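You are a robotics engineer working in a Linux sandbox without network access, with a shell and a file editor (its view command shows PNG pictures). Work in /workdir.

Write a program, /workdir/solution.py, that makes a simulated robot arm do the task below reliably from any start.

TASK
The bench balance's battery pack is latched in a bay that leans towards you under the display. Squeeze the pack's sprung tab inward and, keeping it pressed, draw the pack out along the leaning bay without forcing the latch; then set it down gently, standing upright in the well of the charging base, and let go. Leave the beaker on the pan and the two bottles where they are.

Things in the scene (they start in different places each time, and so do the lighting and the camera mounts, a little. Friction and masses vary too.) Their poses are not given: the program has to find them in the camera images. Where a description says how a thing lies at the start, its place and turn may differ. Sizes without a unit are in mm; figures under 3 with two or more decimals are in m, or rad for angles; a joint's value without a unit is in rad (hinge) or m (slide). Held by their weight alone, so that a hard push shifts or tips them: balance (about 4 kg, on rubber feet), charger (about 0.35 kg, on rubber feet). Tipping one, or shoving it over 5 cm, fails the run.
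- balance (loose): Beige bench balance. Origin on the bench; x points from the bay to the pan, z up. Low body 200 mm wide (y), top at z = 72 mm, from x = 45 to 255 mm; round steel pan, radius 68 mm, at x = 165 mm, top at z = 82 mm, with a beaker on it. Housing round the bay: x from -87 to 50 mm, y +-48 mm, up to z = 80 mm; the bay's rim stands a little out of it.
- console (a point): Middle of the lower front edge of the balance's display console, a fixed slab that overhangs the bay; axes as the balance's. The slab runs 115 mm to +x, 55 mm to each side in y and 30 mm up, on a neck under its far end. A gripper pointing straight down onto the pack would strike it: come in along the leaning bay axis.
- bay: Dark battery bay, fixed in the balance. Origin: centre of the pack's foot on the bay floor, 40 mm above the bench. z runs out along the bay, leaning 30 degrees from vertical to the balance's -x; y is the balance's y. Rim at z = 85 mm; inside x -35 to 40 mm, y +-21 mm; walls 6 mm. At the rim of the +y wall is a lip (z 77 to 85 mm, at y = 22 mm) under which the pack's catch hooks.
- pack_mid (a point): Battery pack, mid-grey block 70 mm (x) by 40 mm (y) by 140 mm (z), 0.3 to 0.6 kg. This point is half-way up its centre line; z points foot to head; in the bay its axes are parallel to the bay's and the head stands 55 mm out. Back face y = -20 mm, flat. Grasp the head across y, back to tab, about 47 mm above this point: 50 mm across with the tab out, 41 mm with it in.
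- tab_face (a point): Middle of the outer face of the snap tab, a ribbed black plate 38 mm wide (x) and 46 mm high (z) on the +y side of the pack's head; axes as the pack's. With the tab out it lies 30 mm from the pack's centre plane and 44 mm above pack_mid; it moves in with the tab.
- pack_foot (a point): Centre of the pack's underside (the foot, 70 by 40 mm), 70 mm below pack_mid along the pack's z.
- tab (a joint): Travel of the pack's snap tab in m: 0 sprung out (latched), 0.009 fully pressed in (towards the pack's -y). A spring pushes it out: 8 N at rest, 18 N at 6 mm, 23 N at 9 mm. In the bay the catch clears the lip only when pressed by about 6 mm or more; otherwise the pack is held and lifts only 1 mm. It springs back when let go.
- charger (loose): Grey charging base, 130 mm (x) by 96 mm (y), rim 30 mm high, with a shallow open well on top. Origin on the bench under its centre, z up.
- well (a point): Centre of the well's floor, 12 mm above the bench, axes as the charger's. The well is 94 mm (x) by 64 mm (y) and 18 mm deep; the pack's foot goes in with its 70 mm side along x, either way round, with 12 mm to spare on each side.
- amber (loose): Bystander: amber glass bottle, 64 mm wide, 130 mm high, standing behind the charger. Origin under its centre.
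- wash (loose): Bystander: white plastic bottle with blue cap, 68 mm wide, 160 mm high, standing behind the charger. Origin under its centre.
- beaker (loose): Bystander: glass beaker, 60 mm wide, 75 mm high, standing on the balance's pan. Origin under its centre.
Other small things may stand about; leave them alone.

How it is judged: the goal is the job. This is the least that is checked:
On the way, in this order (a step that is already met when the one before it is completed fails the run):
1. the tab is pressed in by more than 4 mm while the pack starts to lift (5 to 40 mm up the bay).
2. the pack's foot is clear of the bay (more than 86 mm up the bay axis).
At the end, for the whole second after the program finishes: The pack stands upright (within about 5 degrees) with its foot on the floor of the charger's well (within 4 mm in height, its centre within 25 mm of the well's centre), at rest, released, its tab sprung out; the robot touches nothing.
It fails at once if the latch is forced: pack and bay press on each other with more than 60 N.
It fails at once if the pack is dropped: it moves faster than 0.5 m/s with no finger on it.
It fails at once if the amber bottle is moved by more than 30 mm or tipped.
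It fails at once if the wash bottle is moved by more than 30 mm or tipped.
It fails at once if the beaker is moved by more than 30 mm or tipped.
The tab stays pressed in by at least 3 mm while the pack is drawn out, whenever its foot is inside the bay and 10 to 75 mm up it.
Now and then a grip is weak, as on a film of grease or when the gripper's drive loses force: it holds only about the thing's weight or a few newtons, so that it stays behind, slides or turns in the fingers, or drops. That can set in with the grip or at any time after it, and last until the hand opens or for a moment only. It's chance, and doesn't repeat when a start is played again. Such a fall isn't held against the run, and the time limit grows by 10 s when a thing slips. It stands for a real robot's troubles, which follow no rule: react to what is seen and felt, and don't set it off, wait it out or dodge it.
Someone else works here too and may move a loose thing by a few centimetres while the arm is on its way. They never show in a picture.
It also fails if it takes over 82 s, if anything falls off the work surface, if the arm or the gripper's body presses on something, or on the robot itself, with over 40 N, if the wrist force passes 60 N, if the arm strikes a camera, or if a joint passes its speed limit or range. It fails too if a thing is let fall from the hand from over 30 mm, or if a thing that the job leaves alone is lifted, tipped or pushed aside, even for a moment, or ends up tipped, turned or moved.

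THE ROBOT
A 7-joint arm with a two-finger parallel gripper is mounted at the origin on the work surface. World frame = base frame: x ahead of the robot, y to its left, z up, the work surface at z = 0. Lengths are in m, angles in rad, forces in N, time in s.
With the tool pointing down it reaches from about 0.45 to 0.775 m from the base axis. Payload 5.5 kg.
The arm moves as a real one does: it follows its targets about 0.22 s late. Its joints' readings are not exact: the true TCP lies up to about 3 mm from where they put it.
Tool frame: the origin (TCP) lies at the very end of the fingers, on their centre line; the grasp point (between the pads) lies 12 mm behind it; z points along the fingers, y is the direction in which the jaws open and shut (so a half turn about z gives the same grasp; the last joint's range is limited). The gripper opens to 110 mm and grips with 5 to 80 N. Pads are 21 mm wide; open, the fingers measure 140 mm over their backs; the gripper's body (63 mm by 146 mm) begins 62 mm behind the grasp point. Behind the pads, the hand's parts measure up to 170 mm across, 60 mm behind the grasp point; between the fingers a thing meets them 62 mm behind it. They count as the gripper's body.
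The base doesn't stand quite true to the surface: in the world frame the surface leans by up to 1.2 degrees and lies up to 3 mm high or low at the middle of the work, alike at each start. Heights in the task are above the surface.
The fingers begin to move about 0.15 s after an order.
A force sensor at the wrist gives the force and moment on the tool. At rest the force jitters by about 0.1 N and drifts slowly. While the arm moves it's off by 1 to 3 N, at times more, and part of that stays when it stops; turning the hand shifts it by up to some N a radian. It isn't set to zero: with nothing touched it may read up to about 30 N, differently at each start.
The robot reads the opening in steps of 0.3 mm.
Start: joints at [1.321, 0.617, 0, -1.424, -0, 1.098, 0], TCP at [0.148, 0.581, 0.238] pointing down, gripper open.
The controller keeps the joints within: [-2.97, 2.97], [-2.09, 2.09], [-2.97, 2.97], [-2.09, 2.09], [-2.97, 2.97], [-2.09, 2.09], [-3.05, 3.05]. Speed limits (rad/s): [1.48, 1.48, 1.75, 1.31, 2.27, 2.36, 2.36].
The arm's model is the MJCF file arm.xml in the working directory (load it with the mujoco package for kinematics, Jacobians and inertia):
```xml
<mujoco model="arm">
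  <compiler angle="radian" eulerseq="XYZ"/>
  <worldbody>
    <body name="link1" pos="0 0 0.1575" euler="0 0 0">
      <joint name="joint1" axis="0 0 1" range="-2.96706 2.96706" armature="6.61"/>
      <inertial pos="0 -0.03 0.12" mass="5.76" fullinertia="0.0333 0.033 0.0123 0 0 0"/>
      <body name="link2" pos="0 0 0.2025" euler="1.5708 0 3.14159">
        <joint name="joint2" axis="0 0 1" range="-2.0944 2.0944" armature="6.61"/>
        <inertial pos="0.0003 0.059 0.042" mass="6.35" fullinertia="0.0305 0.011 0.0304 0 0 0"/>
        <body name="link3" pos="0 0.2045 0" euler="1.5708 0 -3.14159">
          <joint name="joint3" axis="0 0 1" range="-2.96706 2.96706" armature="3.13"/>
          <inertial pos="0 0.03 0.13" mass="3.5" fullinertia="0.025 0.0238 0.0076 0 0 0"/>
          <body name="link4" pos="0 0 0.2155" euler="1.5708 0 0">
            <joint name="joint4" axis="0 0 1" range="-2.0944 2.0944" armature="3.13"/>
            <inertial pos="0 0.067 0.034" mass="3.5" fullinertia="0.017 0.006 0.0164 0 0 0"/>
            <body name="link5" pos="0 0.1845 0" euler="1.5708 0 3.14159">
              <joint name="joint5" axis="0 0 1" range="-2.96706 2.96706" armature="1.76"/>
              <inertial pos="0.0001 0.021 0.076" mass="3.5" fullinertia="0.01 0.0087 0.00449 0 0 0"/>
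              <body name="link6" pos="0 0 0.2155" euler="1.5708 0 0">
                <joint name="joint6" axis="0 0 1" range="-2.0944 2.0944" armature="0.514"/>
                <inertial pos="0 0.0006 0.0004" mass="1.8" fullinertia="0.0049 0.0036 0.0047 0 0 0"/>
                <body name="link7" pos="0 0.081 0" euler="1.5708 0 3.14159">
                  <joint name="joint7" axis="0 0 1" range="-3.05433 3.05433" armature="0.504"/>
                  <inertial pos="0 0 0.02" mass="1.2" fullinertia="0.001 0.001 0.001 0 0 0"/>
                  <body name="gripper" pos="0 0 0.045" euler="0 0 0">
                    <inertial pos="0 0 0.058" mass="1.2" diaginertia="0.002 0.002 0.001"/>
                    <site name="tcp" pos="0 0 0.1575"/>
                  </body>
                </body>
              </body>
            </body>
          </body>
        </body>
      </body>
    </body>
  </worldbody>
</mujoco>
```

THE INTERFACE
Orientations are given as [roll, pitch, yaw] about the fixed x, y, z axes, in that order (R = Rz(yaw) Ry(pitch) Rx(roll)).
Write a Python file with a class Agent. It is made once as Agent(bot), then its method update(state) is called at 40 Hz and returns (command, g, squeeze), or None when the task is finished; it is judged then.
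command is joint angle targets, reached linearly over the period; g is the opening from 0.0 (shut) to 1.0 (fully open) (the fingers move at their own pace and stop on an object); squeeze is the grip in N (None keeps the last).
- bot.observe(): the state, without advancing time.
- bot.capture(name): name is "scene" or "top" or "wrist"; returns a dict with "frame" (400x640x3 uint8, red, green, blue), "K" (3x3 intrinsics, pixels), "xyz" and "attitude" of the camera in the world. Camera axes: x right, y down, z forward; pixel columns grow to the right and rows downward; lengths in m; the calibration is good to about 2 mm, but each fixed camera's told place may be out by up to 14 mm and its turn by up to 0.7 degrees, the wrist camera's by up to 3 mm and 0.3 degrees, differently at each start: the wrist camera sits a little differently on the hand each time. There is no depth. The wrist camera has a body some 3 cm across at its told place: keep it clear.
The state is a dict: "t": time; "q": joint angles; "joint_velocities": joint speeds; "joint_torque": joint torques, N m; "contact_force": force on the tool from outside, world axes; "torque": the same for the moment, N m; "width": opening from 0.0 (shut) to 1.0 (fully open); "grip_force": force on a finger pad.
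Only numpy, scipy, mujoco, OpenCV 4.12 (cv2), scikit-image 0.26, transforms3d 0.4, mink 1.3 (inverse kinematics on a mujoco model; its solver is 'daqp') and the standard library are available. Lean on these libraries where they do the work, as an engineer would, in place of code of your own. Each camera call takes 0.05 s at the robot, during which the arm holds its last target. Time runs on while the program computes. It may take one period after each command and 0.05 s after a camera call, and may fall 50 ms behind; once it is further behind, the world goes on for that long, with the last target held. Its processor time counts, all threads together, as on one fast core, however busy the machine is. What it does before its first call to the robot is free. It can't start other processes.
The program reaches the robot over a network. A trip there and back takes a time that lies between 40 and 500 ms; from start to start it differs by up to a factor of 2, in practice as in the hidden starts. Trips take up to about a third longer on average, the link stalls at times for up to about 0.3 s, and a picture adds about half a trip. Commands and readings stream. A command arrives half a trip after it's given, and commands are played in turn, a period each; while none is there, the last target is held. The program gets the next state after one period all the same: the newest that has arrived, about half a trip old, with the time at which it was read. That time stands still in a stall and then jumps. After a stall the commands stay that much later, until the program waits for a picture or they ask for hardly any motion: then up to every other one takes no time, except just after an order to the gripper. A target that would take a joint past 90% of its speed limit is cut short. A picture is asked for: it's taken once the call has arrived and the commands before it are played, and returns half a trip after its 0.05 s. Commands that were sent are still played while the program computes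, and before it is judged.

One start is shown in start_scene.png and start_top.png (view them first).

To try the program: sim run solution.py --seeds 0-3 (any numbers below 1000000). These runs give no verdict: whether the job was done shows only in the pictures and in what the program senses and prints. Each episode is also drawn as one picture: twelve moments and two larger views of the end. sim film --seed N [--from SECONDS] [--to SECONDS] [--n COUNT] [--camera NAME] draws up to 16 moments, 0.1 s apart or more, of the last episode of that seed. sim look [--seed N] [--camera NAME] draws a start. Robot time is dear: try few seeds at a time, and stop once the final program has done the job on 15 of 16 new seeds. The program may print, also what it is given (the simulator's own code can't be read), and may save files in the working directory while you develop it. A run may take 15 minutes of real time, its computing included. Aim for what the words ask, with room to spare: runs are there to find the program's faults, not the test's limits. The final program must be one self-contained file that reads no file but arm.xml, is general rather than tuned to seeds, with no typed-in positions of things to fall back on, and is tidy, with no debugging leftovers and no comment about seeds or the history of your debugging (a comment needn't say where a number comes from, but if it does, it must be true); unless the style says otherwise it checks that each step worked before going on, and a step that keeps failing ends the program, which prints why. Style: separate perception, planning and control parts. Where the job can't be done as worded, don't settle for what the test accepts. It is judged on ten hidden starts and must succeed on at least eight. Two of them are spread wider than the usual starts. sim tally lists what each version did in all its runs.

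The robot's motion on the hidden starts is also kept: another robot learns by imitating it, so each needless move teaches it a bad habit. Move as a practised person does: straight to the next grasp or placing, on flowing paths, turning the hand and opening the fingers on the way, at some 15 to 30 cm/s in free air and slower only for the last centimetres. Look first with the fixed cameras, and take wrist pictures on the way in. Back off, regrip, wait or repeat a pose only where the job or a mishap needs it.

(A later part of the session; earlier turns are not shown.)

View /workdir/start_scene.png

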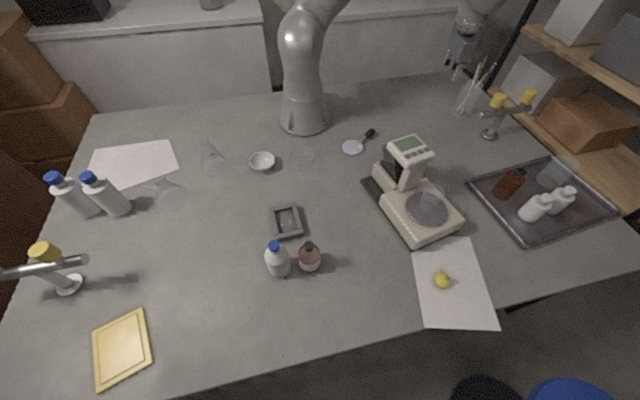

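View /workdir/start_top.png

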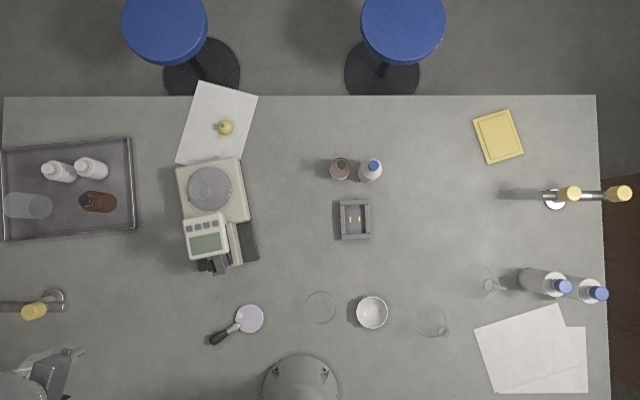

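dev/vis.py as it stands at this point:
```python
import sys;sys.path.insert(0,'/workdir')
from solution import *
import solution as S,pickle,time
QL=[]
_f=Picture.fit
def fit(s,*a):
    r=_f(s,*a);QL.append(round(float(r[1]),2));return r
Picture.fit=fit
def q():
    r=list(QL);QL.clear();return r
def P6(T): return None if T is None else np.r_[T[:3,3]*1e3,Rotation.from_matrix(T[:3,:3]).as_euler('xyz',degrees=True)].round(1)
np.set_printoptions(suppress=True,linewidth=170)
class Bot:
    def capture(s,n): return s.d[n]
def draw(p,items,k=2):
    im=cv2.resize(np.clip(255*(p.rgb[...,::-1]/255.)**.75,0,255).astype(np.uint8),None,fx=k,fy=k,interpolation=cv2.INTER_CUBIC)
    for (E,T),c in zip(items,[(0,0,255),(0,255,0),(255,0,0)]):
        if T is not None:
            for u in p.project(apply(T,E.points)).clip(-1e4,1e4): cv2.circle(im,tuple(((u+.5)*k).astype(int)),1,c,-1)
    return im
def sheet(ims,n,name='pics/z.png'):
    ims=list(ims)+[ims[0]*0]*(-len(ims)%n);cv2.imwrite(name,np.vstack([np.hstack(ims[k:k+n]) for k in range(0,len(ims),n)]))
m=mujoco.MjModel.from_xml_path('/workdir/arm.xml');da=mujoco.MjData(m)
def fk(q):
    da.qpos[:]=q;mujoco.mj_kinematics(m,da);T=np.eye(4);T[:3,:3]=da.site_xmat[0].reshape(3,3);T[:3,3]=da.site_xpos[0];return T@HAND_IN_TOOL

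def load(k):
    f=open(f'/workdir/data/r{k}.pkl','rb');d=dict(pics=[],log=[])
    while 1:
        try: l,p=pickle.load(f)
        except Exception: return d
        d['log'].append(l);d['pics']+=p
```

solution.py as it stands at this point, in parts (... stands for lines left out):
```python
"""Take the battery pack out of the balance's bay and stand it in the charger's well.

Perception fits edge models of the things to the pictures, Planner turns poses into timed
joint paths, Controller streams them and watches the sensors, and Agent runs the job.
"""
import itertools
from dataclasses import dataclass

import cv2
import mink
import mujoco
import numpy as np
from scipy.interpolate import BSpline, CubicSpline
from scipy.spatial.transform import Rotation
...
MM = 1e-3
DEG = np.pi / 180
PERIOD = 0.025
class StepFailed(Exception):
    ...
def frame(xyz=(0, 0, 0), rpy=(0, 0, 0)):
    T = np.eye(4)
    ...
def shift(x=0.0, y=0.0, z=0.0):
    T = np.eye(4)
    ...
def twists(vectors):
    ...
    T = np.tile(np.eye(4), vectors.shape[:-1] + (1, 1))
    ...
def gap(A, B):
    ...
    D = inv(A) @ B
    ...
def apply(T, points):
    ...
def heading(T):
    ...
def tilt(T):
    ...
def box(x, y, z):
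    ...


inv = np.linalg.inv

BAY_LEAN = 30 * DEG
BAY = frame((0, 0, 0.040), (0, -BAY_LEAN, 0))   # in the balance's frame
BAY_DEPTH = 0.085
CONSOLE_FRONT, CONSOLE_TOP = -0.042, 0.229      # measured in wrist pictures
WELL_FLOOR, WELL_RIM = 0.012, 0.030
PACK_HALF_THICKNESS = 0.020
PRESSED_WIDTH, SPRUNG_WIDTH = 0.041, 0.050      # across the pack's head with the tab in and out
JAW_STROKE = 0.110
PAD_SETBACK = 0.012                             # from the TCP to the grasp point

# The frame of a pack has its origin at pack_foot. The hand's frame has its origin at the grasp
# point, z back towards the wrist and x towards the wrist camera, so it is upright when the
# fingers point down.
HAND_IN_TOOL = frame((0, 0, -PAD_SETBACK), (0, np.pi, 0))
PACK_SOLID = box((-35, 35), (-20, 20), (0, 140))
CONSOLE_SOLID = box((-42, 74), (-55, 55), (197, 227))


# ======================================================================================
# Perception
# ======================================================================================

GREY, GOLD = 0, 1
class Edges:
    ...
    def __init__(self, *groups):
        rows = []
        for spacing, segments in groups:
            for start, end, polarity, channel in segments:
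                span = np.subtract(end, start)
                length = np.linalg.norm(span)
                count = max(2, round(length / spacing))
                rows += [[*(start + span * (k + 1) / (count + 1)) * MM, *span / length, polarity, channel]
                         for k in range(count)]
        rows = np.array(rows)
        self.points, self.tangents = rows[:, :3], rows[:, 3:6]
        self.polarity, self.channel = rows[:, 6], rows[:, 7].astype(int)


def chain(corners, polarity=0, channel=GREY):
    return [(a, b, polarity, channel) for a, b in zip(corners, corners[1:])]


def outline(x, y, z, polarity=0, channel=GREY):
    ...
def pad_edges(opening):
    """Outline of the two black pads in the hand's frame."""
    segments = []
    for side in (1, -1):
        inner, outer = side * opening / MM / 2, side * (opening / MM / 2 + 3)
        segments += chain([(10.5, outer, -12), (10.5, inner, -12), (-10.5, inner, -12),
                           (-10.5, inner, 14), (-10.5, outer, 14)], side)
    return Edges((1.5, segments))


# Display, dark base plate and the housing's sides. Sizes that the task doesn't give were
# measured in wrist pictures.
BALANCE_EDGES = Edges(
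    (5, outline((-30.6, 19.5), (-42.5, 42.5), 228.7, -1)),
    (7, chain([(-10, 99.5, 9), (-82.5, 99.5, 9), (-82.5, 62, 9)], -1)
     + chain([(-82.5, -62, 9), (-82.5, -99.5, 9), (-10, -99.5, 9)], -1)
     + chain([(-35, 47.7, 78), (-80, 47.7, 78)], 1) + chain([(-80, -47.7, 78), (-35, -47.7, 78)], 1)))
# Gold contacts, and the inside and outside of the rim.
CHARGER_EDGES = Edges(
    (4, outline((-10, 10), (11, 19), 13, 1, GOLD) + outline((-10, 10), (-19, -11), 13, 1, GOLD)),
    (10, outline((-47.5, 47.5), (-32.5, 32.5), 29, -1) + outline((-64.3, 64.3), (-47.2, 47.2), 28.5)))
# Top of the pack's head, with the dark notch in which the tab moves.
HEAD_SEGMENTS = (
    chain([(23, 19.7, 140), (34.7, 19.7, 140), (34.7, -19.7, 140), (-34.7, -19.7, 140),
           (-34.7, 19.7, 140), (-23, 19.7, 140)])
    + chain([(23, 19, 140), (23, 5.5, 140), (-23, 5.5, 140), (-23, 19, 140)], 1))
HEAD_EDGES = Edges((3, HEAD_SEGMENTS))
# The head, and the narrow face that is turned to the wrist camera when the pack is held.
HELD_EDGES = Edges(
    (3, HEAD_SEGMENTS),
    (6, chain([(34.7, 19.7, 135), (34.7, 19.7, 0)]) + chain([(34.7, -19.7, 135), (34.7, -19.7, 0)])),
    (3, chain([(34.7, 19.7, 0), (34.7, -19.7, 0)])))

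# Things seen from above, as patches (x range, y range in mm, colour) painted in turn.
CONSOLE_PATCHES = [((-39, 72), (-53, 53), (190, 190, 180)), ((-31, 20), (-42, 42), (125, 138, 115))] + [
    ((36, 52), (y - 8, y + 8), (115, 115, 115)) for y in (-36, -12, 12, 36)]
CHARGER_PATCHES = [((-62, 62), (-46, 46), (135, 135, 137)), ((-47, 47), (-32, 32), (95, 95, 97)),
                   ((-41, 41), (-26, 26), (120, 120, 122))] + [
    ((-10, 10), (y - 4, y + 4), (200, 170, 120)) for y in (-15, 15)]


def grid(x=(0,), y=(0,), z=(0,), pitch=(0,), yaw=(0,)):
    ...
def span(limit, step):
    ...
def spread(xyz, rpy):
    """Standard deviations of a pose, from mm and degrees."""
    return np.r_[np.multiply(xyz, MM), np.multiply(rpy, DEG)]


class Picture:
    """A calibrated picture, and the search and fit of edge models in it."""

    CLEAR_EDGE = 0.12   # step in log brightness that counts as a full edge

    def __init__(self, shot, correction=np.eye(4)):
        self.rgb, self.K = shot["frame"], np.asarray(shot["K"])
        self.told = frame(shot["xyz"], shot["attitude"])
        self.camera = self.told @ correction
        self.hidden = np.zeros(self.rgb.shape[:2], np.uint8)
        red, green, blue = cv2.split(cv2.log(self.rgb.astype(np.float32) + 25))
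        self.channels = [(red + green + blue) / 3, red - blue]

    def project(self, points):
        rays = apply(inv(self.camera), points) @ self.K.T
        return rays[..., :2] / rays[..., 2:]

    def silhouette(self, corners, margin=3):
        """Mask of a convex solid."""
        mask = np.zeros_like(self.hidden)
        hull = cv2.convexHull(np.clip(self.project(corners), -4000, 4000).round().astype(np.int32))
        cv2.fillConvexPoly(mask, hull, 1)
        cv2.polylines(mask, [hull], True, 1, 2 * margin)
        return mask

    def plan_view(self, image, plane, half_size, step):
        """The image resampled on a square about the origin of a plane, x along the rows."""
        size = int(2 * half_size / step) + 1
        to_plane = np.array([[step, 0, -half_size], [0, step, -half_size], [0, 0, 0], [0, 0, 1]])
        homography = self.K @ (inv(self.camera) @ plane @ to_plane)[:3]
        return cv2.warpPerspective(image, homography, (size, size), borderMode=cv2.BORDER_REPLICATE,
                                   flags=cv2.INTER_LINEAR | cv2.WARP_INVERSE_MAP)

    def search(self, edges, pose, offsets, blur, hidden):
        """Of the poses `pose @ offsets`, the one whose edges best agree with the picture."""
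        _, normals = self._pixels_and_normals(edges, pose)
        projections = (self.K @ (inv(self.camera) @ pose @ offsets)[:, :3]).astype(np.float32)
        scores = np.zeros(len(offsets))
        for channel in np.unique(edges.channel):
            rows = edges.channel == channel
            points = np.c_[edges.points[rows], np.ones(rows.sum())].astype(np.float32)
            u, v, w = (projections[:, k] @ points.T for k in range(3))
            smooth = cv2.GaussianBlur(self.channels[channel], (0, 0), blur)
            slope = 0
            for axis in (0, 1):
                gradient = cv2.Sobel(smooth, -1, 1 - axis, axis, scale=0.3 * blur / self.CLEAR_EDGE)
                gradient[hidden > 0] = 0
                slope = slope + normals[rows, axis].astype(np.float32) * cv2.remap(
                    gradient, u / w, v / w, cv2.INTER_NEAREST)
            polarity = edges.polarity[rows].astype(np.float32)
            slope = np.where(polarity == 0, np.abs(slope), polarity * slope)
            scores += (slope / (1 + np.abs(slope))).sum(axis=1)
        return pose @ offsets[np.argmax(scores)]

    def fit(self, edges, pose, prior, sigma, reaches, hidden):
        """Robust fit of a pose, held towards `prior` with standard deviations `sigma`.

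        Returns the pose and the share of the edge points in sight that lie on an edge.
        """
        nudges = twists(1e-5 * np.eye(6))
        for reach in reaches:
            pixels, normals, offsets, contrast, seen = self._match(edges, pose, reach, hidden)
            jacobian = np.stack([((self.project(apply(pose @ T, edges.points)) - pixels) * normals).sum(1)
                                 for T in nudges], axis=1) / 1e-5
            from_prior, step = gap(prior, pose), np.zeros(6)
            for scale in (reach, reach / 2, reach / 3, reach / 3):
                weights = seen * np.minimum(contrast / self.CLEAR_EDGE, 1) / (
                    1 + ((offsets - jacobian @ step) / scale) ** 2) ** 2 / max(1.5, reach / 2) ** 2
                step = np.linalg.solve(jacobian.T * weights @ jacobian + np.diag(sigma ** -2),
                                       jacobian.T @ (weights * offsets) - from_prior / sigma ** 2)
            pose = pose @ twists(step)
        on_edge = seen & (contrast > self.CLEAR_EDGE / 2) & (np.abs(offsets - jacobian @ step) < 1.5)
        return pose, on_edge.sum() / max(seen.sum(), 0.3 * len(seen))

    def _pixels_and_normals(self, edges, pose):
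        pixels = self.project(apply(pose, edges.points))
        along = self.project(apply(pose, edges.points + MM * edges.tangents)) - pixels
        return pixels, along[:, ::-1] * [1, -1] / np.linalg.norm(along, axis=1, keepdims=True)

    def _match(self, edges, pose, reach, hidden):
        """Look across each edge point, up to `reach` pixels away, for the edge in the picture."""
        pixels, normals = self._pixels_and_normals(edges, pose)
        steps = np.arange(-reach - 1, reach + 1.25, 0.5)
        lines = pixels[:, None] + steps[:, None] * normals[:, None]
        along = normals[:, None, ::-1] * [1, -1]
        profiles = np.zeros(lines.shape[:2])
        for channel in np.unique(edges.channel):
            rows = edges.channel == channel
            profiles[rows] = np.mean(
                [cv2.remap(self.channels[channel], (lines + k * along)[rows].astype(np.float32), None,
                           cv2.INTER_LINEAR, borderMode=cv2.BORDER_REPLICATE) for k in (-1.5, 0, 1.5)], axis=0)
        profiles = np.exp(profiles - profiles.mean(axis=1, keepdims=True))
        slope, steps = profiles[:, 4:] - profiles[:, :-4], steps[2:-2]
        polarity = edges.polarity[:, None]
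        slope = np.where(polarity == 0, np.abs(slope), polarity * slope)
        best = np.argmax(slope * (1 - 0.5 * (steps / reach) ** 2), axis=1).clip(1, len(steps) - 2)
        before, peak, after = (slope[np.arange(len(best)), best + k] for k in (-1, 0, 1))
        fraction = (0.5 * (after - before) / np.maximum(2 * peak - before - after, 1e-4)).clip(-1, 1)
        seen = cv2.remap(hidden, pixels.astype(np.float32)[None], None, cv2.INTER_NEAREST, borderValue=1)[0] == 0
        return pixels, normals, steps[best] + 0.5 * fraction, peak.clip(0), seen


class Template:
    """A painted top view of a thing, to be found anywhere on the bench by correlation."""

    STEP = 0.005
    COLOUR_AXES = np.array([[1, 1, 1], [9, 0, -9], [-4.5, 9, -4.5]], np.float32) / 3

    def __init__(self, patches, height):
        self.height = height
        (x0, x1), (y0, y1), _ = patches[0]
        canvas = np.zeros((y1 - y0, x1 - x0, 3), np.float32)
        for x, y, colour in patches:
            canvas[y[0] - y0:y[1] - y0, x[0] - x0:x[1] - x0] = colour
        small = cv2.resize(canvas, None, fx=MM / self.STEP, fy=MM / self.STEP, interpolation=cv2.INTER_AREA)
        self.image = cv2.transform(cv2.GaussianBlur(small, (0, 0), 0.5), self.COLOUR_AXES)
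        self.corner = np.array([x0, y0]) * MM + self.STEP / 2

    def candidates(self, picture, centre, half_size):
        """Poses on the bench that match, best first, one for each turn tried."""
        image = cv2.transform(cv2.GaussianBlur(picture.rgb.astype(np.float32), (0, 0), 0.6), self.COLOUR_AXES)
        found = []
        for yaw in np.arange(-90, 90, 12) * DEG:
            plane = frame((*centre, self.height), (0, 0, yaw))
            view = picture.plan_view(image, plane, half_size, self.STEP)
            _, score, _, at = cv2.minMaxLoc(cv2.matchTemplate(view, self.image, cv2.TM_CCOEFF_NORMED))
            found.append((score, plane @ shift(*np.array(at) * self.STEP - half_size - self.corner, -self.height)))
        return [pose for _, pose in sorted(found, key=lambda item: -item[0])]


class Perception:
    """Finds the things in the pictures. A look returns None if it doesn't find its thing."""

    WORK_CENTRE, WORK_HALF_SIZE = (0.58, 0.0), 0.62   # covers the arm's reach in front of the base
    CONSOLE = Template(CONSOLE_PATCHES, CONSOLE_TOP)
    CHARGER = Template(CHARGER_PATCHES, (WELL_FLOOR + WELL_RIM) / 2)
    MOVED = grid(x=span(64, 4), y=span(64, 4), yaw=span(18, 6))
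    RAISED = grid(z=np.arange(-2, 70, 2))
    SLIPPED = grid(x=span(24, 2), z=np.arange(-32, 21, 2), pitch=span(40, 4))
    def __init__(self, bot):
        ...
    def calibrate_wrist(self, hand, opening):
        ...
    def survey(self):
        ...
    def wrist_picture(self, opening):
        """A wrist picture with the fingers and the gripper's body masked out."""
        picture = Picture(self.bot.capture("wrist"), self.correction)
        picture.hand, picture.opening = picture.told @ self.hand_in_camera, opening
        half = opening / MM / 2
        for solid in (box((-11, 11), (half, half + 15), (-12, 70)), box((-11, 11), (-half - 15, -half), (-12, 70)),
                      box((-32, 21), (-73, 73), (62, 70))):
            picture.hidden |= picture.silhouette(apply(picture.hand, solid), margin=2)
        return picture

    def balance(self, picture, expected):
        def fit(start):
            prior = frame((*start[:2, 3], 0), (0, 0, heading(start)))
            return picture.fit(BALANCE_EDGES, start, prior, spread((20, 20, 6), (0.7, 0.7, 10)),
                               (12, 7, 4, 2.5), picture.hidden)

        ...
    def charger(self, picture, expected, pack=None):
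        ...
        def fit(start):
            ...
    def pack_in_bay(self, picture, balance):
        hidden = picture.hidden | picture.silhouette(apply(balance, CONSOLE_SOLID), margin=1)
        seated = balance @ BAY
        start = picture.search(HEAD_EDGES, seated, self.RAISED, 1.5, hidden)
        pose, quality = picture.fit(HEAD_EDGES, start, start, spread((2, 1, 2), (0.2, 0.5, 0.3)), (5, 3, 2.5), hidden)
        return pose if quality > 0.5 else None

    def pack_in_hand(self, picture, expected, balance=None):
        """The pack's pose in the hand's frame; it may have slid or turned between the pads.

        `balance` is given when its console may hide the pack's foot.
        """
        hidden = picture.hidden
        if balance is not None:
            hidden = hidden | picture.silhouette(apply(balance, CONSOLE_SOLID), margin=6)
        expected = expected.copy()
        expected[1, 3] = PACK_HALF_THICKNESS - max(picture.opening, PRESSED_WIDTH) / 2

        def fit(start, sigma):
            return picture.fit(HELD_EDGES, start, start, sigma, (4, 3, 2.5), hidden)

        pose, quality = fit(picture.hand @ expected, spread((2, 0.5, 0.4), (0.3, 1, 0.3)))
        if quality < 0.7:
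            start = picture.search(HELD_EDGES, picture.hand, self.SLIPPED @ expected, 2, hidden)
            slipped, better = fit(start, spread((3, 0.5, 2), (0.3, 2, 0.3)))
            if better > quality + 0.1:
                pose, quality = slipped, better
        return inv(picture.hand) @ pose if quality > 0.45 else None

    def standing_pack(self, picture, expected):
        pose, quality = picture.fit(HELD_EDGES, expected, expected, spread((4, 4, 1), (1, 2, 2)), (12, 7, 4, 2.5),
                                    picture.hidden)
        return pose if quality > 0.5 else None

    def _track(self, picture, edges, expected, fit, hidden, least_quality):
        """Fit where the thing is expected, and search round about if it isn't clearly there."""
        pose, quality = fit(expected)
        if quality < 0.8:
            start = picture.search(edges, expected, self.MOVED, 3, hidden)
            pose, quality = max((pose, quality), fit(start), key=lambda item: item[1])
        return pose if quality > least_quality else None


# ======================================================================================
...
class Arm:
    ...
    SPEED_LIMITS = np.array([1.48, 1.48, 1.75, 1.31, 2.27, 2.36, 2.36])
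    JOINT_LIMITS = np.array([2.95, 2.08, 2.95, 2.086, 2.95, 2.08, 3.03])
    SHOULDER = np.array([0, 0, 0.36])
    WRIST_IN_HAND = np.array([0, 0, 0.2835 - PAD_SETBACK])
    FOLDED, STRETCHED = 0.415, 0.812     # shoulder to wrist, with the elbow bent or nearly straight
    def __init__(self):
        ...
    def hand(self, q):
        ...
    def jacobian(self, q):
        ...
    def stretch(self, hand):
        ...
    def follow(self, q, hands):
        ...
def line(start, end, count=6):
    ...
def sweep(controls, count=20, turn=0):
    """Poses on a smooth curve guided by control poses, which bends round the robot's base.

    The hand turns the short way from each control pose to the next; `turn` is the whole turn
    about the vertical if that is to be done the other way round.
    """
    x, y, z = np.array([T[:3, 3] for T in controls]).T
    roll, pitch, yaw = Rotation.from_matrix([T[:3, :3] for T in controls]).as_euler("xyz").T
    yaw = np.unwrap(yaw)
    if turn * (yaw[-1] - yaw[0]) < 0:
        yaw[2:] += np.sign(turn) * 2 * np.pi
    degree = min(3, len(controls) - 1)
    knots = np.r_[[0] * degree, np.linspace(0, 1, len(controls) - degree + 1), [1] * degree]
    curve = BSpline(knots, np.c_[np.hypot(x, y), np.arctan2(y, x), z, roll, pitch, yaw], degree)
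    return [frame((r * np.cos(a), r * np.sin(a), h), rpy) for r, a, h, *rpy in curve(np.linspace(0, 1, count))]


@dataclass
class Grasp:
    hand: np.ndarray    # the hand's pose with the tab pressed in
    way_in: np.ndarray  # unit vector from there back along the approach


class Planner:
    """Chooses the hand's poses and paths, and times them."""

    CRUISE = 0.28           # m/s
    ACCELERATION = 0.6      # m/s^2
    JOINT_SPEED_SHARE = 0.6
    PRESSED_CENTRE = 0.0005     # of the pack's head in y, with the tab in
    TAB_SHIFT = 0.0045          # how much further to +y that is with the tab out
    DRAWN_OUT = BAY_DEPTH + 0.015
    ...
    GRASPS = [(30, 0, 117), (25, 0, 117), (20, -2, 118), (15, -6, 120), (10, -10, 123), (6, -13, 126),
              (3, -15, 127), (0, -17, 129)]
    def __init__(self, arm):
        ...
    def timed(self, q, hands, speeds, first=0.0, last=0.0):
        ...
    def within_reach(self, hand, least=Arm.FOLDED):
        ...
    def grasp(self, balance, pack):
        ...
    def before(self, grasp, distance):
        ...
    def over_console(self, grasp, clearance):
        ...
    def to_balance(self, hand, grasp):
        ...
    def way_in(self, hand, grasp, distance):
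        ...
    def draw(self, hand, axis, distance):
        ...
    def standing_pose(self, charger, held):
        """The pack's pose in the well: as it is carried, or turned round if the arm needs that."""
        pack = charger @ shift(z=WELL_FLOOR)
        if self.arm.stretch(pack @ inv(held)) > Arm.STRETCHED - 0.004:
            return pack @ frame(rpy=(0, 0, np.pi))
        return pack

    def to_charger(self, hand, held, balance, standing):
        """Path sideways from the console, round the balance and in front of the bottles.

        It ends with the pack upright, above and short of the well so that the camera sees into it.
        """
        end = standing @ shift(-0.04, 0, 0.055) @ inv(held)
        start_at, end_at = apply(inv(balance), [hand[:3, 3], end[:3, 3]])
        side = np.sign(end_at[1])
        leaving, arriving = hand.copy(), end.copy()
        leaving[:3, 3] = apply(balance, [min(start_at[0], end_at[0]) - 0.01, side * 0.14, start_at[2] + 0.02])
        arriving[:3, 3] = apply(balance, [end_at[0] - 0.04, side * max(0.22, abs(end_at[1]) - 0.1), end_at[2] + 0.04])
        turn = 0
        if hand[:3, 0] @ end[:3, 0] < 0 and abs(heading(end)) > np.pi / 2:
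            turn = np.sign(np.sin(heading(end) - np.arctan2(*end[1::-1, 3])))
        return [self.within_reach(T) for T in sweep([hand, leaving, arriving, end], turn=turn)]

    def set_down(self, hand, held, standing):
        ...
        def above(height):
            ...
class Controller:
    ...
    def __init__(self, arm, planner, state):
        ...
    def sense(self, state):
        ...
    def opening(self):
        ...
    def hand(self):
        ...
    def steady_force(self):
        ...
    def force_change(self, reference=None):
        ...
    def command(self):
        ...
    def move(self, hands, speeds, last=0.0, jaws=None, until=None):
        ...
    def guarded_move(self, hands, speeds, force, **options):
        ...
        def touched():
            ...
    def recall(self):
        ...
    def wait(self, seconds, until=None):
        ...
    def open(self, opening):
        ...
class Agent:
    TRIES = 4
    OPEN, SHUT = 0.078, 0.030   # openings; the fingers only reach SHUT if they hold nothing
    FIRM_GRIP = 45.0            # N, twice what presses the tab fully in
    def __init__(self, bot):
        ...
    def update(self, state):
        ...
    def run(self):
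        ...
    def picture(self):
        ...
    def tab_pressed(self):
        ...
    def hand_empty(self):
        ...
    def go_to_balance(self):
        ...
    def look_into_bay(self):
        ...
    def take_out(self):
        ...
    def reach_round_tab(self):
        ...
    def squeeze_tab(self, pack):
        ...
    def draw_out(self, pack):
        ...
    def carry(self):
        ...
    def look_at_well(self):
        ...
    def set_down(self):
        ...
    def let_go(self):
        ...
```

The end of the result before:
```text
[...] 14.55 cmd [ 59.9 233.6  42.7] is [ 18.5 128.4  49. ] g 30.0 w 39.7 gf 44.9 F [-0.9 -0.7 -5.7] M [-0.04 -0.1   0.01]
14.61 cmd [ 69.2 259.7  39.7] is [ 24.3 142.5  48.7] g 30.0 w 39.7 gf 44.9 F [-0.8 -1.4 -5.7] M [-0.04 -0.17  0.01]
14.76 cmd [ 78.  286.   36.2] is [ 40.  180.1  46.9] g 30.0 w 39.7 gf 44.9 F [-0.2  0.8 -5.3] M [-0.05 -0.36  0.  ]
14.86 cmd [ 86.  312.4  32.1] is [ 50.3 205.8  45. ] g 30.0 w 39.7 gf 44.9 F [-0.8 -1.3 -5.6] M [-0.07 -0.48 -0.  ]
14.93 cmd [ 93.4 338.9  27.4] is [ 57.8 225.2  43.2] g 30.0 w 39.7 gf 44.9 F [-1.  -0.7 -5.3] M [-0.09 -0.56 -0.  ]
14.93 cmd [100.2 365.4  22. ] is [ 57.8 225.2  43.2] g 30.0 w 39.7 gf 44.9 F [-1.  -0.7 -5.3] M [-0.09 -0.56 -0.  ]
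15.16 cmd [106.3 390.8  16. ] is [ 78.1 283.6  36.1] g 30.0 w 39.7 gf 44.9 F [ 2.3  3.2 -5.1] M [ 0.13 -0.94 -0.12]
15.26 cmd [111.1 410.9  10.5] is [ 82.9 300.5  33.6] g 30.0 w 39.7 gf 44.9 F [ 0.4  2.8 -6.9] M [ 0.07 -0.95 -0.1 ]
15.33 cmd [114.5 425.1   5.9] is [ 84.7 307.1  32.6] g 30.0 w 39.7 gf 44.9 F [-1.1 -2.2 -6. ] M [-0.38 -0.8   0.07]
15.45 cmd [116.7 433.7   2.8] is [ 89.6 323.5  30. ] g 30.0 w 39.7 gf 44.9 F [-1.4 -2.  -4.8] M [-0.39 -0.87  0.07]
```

```bash
cd /workdir; python - <<'E'
s=open('dev/p1.py').read()
s=s.replace("outline((-30.6, 19.5), (-42.5, 42.5), 228.7, -1)","outline((-30, 20), (-42.4, 42.4), 227.5, -1)")
s=s.replace("-82.5","-85.5").replace("99.5, 9)","100, 8)").replace("62, 9)","62, 8)").replace("47.7","48")
s=s.replace("((-31, 20), (-42, 42)","((-30, 20), (-42, 42)")
s=s.replace('''        rows = np.array(rows)
        self.points, self.tangents = rows[:, :3], rows[:, 3:6]
        self.polarity, self.channel = rows[:, 6], rows[:, 7].astype(int)
''','''        rows = np.array(rows)
        self.points, self.tangents = rows[:, :3], rows[:, 3:6]
        self.polarity, self.channel = rows[:, 6], rows[:, 7].astype(int)

    def only(self, keep):
        part = copy.copy(self)
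        vars(part).update({name: values[keep] for name, values in vars(self).items()})
        return part
''')
s=s.replace('''        seen = cv2.remap(hidden, pixels.astype(np.float32)[None], None, cv2.INTER_NEAREST, borderValue=1)[0] == 0
        return pixels, normals, steps[best] + 0.5 * fraction, peak.clip(0), seen''','''        return pixels, normals, steps[best] + 0.5 * fraction, peak.clip(0), self.in_sight(pixels, hidden)''')
s=s.replace('''    def plan_view(''','''    @staticmethod
    def in_sight(pixels, hidden):
        return cv2.remap(hidden, pixels.astype(np.float32)[None], None, cv2.INTER_NEAREST, borderValue=1)[0] == 0

    def plan_view(''')
s=s.replace("box((-32, 21), (-73, 73), (62, 70))","box((-32, 23), (-73, 73), (62, 70))")
s=s.replace('''            prior = frame((*start[:2, 3], 0), (0, 0, heading(start)))
            return picture.fit(BALANCE_EDGES, start, prior, spread((20, 20, 6), (0.7, 0.7, 10)),
''','''            under_console = ~picture.in_sight(picture.project(apply(start, BALANCE_EDGES.points)),
                                              picture.silhouette(apply(start, CONSOLE_SOLID)))
            edges = BALANCE_EDGES.only(~under_console | (BALANCE_EDGES.points[:, 2] > CONSOLE_SOLID[:, 2].min()))
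            prior = frame((*start[:2, 3], 0), (0, 0, heading(start)))
            return picture.fit(edges, start, prior, spread((20, 20, 6), (0.7, 0.7, 10)),
''')
s=s.replace("RAISED = grid(z=np.arange(-2, 70, 2))","RAISED = grid(z=np.arange(-2, 106, 2))")
a=s.index("    def pack_in_hand");b=s.index("    def standing_pack")
s=s[:a]+'''    def pack_in_hand(self, picture, expected, balance=None):
        """The pack's pose in the hand's frame; it may have slid or turned between the pads.

        `balance` is given when its console may hide the pack's foot.
        """
        hidden = picture.hidden
        if balance is not None:
            hidden = hidden | picture.silhouette(apply(balance, CONSOLE_SOLID), margin=6)
        expected = expected.copy()
        expected[1, 3] = PACK_HALF_THICKNESS - max(picture.opening, PRESSED_WIDTH) / 2

        def shows_face(held):
            return (inv(picture.hand @ held) @ picture.camera)[..., 0, 3] > 0.047

        def fit(start, sigma):
            edges = HELD_EDGES if shows_face(inv(picture.hand) @ start) else HEAD_EDGES
            return picture.fit(edges, start, start, sigma, (4, 3, 2.5), hidden)

        pose, quality = fit(picture.hand @ expected, spread((2, 0.5, 0.4), (0.3, 1, 0.3)))
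        if quality < 0.7:
            options = self.SLIPPED @ expected
            facing = shows_face(options)
            slipped, better = max(
                (fit(picture.search(edges, picture.hand @ expected, inv(expected) @ part, 2, hidden),
                     spread((3, 0.5, 2), (0.3, 2, 0.3)))
                 for edges, part in ((HELD_EDGES, options[facing]), (HEAD_EDGES, options[~facing])) if len(part)),
                key=lambda item: item[1])
            if better > quality + 0.15:
                pose, quality = slipped, better
        return inv(picture.hand) @ pose if quality > 0.45 else None

'''+s[b:]
s=s.replace("SLIPPED = grid(x=span(24, 2), z=np.arange(-32, 21, 2), pitch=span(40, 4))","SLIPPED = grid(x=span(14, 2), z=np.arange(-32, 21, 2), pitch=span(39, 3))")
s=s.replace("HEAD_EDGES = Edges((3, HEAD_SEGMENTS))","HEAD_EDGES = Edges((2.5, HEAD_SEGMENTS))")
s=s.replace("    (3, HEAD_SEGMENTS),\n    (6, chain","    (2.5, HEAD_SEGMENTS),\n    (7, chain")
open('dev/p1.py','w').write(s)
s=open('dev/p0.py').read().replace("import itertools","import copy\nimport itertools").replace("-0.042, 0.229","-0.042, 0.228").replace("CONSOLE_FRONT, CONSOLE_TOP = -0.042, 0.228      ","CONSOLE_TOP = 0.228                             ").replace("box((-42, 74)","box((-41, 74)")
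open('dev/p0.py','w').write(s)

s=open('dev/p2.py').read()
a=s.index("    def to_charger")
s=s[:a]+'''    def beside_well(self, held, standing, towards):
        """Pose with the pack upright, above the well and off to the side on which the point
        `towards` lies, so that the wrist camera sees into the well."""
        side = np.sign(apply(inv(standing), towards)[1])
        back = np.interp(held[0, 2], (-0.35, 0), (0, 0.02))
        return standing @ shift(-back, side * 0.06, 0.055) @ inv(held)

    def to_charger(self, hand, held, balance, standing):
        """Path sideways from under the console, round the balance and in front of the bottles."""
        end = self.beside_well(held, standing, balance[:3, 3])
        (x0, _, z0), (x1, y1, z1) = apply(inv(balance), [hand[:3, 3], end[:3, 3]])
        side, front = np.sign(y1), min(x0, x1) - 0.015
        vias = [(front, side * 0.07, z0 + 0.015), (front, side * min(0.2, abs(y1)), z0 + 0.015),
                (x1 - 0.05, side * max(abs(y1) - 0.07, min(0.22, abs(y1))), z1 + 0.03)]
        turned = hand[:2, 0] @ end[:2, 0] < 0 and abs(heading(end)) > np.pi / 2
        upright = frame(rpy=(0, 0, heading(balance))) @ inv(held)
        controls = [hand, line(hand, upright, 4)[1], upright.copy(), end.copy(), end]
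        for control, via in zip(controls[1:], vias):
            control[:3, 3] = apply(balance, via)
        turn = np.sign(np.sin(heading(end) - np.arctan2(end[1, 3], end[0, 3]))) if turned else 0
        return [self.within_reach(T) for T in sweep(controls, 24, turn)]

    def lift_aside(self, hand, held, standing, towards):
        """Path up out of the well and back to where the camera sees into it."""
        return [self.within_reach(T) for T in
                sweep([hand, shift(z=0.05) @ hand, self.beside_well(held, standing, towards)], 8)]

    def into_well(self, hand, held, standing):
        """Path over the well's rim and straight down to just above the floor, with its speeds."""
        above = [standing @ shift(z=height) @ inv(held) for height in (0.05, 0.026, 0.016, 0.007, 0.003)]
        return sweep([hand, *above[:2]], 7) + above[2:], [0.17] * 5 + [0.13, 0.09, 0.055, 0.022, self.TOUCH_SPEED]


'''
s=s.replace("        yaw[2:] += np.sign","        yaw[-2:] += np.sign")
s=s.replace("    ACCELERATION =","    TOUCH_SPEED = 0.005\n    ACCELERATION =")
open('dev/p2.py','w').write(s)
E
cat dev/p[0-3].py > solution.py
cat > dev/t4.py <<'E'
from vis import *
arm=Arm();pl=Planner(arm);rng=np.random.default_rng(0)
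def cloud(x,y,z,n=(5,3,8)): return np.array(list(itertools.product(*[np.linspace(*a,k) for a,k in zip((x,y,z),n)])))*MM
PK=np.r_[cloud((-35,35),(-20,20),(0,140),(5,3,29))];HB=np.r_[cloud((-31.5,31.5),(-85,85),(62,130),(3,9,4)),cloud((53,83),(-15,15),(109,139),(2,2,2))]
def sdf(P,T,x,y,z):
    p=apply(inv(T),P)*1e3;lo,hi=np.array([x,y,z]).T;d=np.maximum(lo-p,p-hi);return (np.linalg.norm(d.clip(0),axis=1)+d.max(1).clip(None,0)).min()
def bal(P,B): return min(sdf(P,B,(-41,74),(-55,55),(197,228)),sdf(P,B,(40,74),(-35,35),(0,197)),sdf(P,B,(-87,50),(-48,48),(0,80)),sdf(P,B@BAY,(-41,46),(-27,30),(0,85)),sdf(P,B,(45,255),(-100,100),(0,82)),sdf(P,B,(110,220),(-60,60),(0,160)))
rows=[];Q0=np.array([1.321,.617,0,-1.424,0,1.098,0])
while len(rows)<int(sys.argv[1]):
    sg=rng.choice([-1,1]);B=frame((rng.uniform(.42,.73),.05+sg*rng.uniform(.1,.36),0),(0,0,rng.uniform(-.45,.45)));C=frame((rng.uniform(.44,.73),.02-sg*rng.uniform(.08,.42),0),(0,0,rng.uniform(-.45,.45)))
    rb,rc=np.hypot(*B[:2,3]),np.hypot(*C[:2,3]);cb=(inv(B)@C)[:2,3]
    if not(.475<rb<.77 and .45<rc<.77) or abs(cb[1])<.23 or abs(B[0,3]-C[0,3])>.2: continue
    q0=Q0;T=[];sp=[];err=[]
    def go(h,v):
        global q0
        J=pl.timed(q0,h,v);T.append(len(J)/40);sp.append((np.abs(np.diff(np.r_[[q0],J],axis=0))*40/Arm.SPEED_LIMITS).max());q0=J[-1];Hs=[fk(j) for j in J[::2]];err.append(max(np.linalg.norm(fk(j)[:3,3]-x[:3,3]) for j,x in zip(arm.follow(J[0],h)[1:],h[1:])));return Hs
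    try:
        K=B@BAY;g=pl.grasp(B,K);h=go(pl.to_balance(arm.hand(q0),g),.28);zmin=min(x[2,3] for x in h[len(h)//4:])
        h+=go(pl.way_in(arm.hand(q0),g,.05),.2)+go(pl.way_in(arm.hand(q0),g,0),.12);h+=go(pl.draw(arm.hand(q0),K[:3,2],.1),.1);c1=min(bal(apply(x,HB),B) for x in h)
        held=inv(arm.hand(q0))@K@shift(z=.1);st=pl.standing_pose(C,held)
        h=go(pl.to_charger(arm.hand(q0),held,B,st),.28);h+=go(*pl.into_well(arm.hand(q0),held,st))
        cs=[bal(apply(x@held,PK),B) for x in h];c2=min(cs);c2b=min(c for c,x in zip(cs,h) if abs((inv(B)@x)[1,3])>.03);c3=min(bal(apply(x,HB),B) for x in h)
        c4=min(sdf(np.r_[apply(x@held,PK),apply(x,HB)],C,(105,200),(-90,90),(0,162)) for x in h)
        rows.append([rb,rc,P6(g.hand)[4],abs(P6(st)[5])>90,c1,c2,c2b,c3,c4,max(sp),max(err)*1e3,T[0],T[4],zmin,np.abs(q0[6])])
    except StepFailed as e: print('fail',len(T),round(rb,3),round(rc,3),P6(B),P6(C),e)
R=np.array(rows,float);n='rb rc lean flip handIn pack pack30 hand bottle speed err T0 T4 zmin q7'.split()
for k,x in enumerate(n): print(x,np.percentile(R[:,k],[0,2,50,98,100]).round(3),R[:,k].mean().round(2))
for k,sg in((4,1),(6,1),(8,1),(10,-1)): print(n[k]);print(R[np.argsort(sg*R[:,k])[:4]].round(2))
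E
python dev/t4.py 250
```

```text
rb [0.476 0.485 0.624 0.755 0.768] 0.62
rc [0.455 0.484 0.644 0.749 0.766] 0.63
lean [-30. -30. -30.   0.   0.] -22.9
flip [0. 0. 0. 1. 1.] 0.03
handIn [ 2.635  6.645 21.22  21.271 21.271] 16.37
pack [8.166 8.181 8.236 8.757 8.842] 8.31
pack30 [12.704 12.877 14.301 52.391 70.352] 19.58
hand [ 40.891  57.634  84.076  99.983 100.107] 83.28
bottle [14.231 23.343 70.002 70.015 70.016] 63.15
speed [0.364 0.427 0.598 0.62  0.634] 0.58
err [0.068 0.073 0.106 0.148 0.154] 0.11
T0 [1.6   1.674 2.488 4.5   4.7  ] 2.9
T4 [1.3   1.524 2.338 3.075 3.3  ] 2.32
zmin [0.265 0.265 0.265 0.266 0.266] 0.27
q7 [0.002 0.034 0.439 2.03  2.535] 0.49
handIn
[[ 0.48  0.66  0.    0.    2.64  8.23 14.31 62.29 14.23  0.59  0.12  2.22  2.48  0.27  0.82]
 [ 0.48  0.61  0.    0.    4.31  8.25 13.68 53.91 17.34  0.6   0.13  3.7   2.15  0.27  0.33]
 [ 0.48  0.55  0.    0.    4.48  8.23 13.8  57.71 17.46  0.6   0.12  3.62  1.78  0.27  0.27]
 [ 0.48  0.64  0.    0.    5.24  8.3  13.5  52.63 20.6   0.61  0.09  3.58  2.58  0.27  0.18]]
pack30
[[  0.6    0.61 -25.     0.    15.15   8.19  12.7   83.18  70.01   0.6    0.08   3.52   1.82   0.27   0.54]
 [  0.58   0.63 -15.     0.     9.82   8.22  12.75  79.87  56.86   0.52   0.1    3.8    2.42   0.27   0.46]
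 [  0.64   0.63 -30.     0.    21.22   8.19  12.76  88.62  70.01   0.6    0.1    3.78   2.     0.27   0.08]
 [  0.53   0.58 -10.     0.     8.9    8.23  12.79  65.96  50.04   0.6    0.08   4.2    2.15   0.27   0.07]]
bottle
[[ 0.48  0.66  0.    0.    2.64  8.23 14.31 62.29 14.23  0.59  0.12  2.22  2.48  0.27  0.82]
 [ 0.48  0.61  0.    0.    4.31  8.25 13.68 53.91 17.34  0.6   0.13  3.7   2.15  0.27  0.33]
 [ 0.48  0.55  0.    0.    4.48  8.23 13.8  57.71 17.46  0.6   0.12  3.62  1.78  0.27  0.27]
 [ 0.48  0.64  0.    0.    5.24  8.3  13.5  52.63 20.6   0.61  0.09  3.58  2.58  0.27  0.18]]
err
[[  0.54   0.6  -10.     0.     8.96   8.2   14.2   68.09  45.59   0.6    0.15   2.28   1.78   0.27   0.52]
 [  0.5    0.6    0.     0.     6.78   8.22  14.26  64.21  26.34   0.59   0.15   2.3    2.3    0.27   0.26]
 [  0.53   0.68 -10.     0.     8.9    8.26  13.47  70.1   38.91   0.55   0.15   4.     2.68   0.27   0.75]
 [  0.6    0.54 -25.     0.    15.2    8.35  25.2   95.45  70.01   0.6    0.15   1.98   2.2    0.26   0.91]]
```

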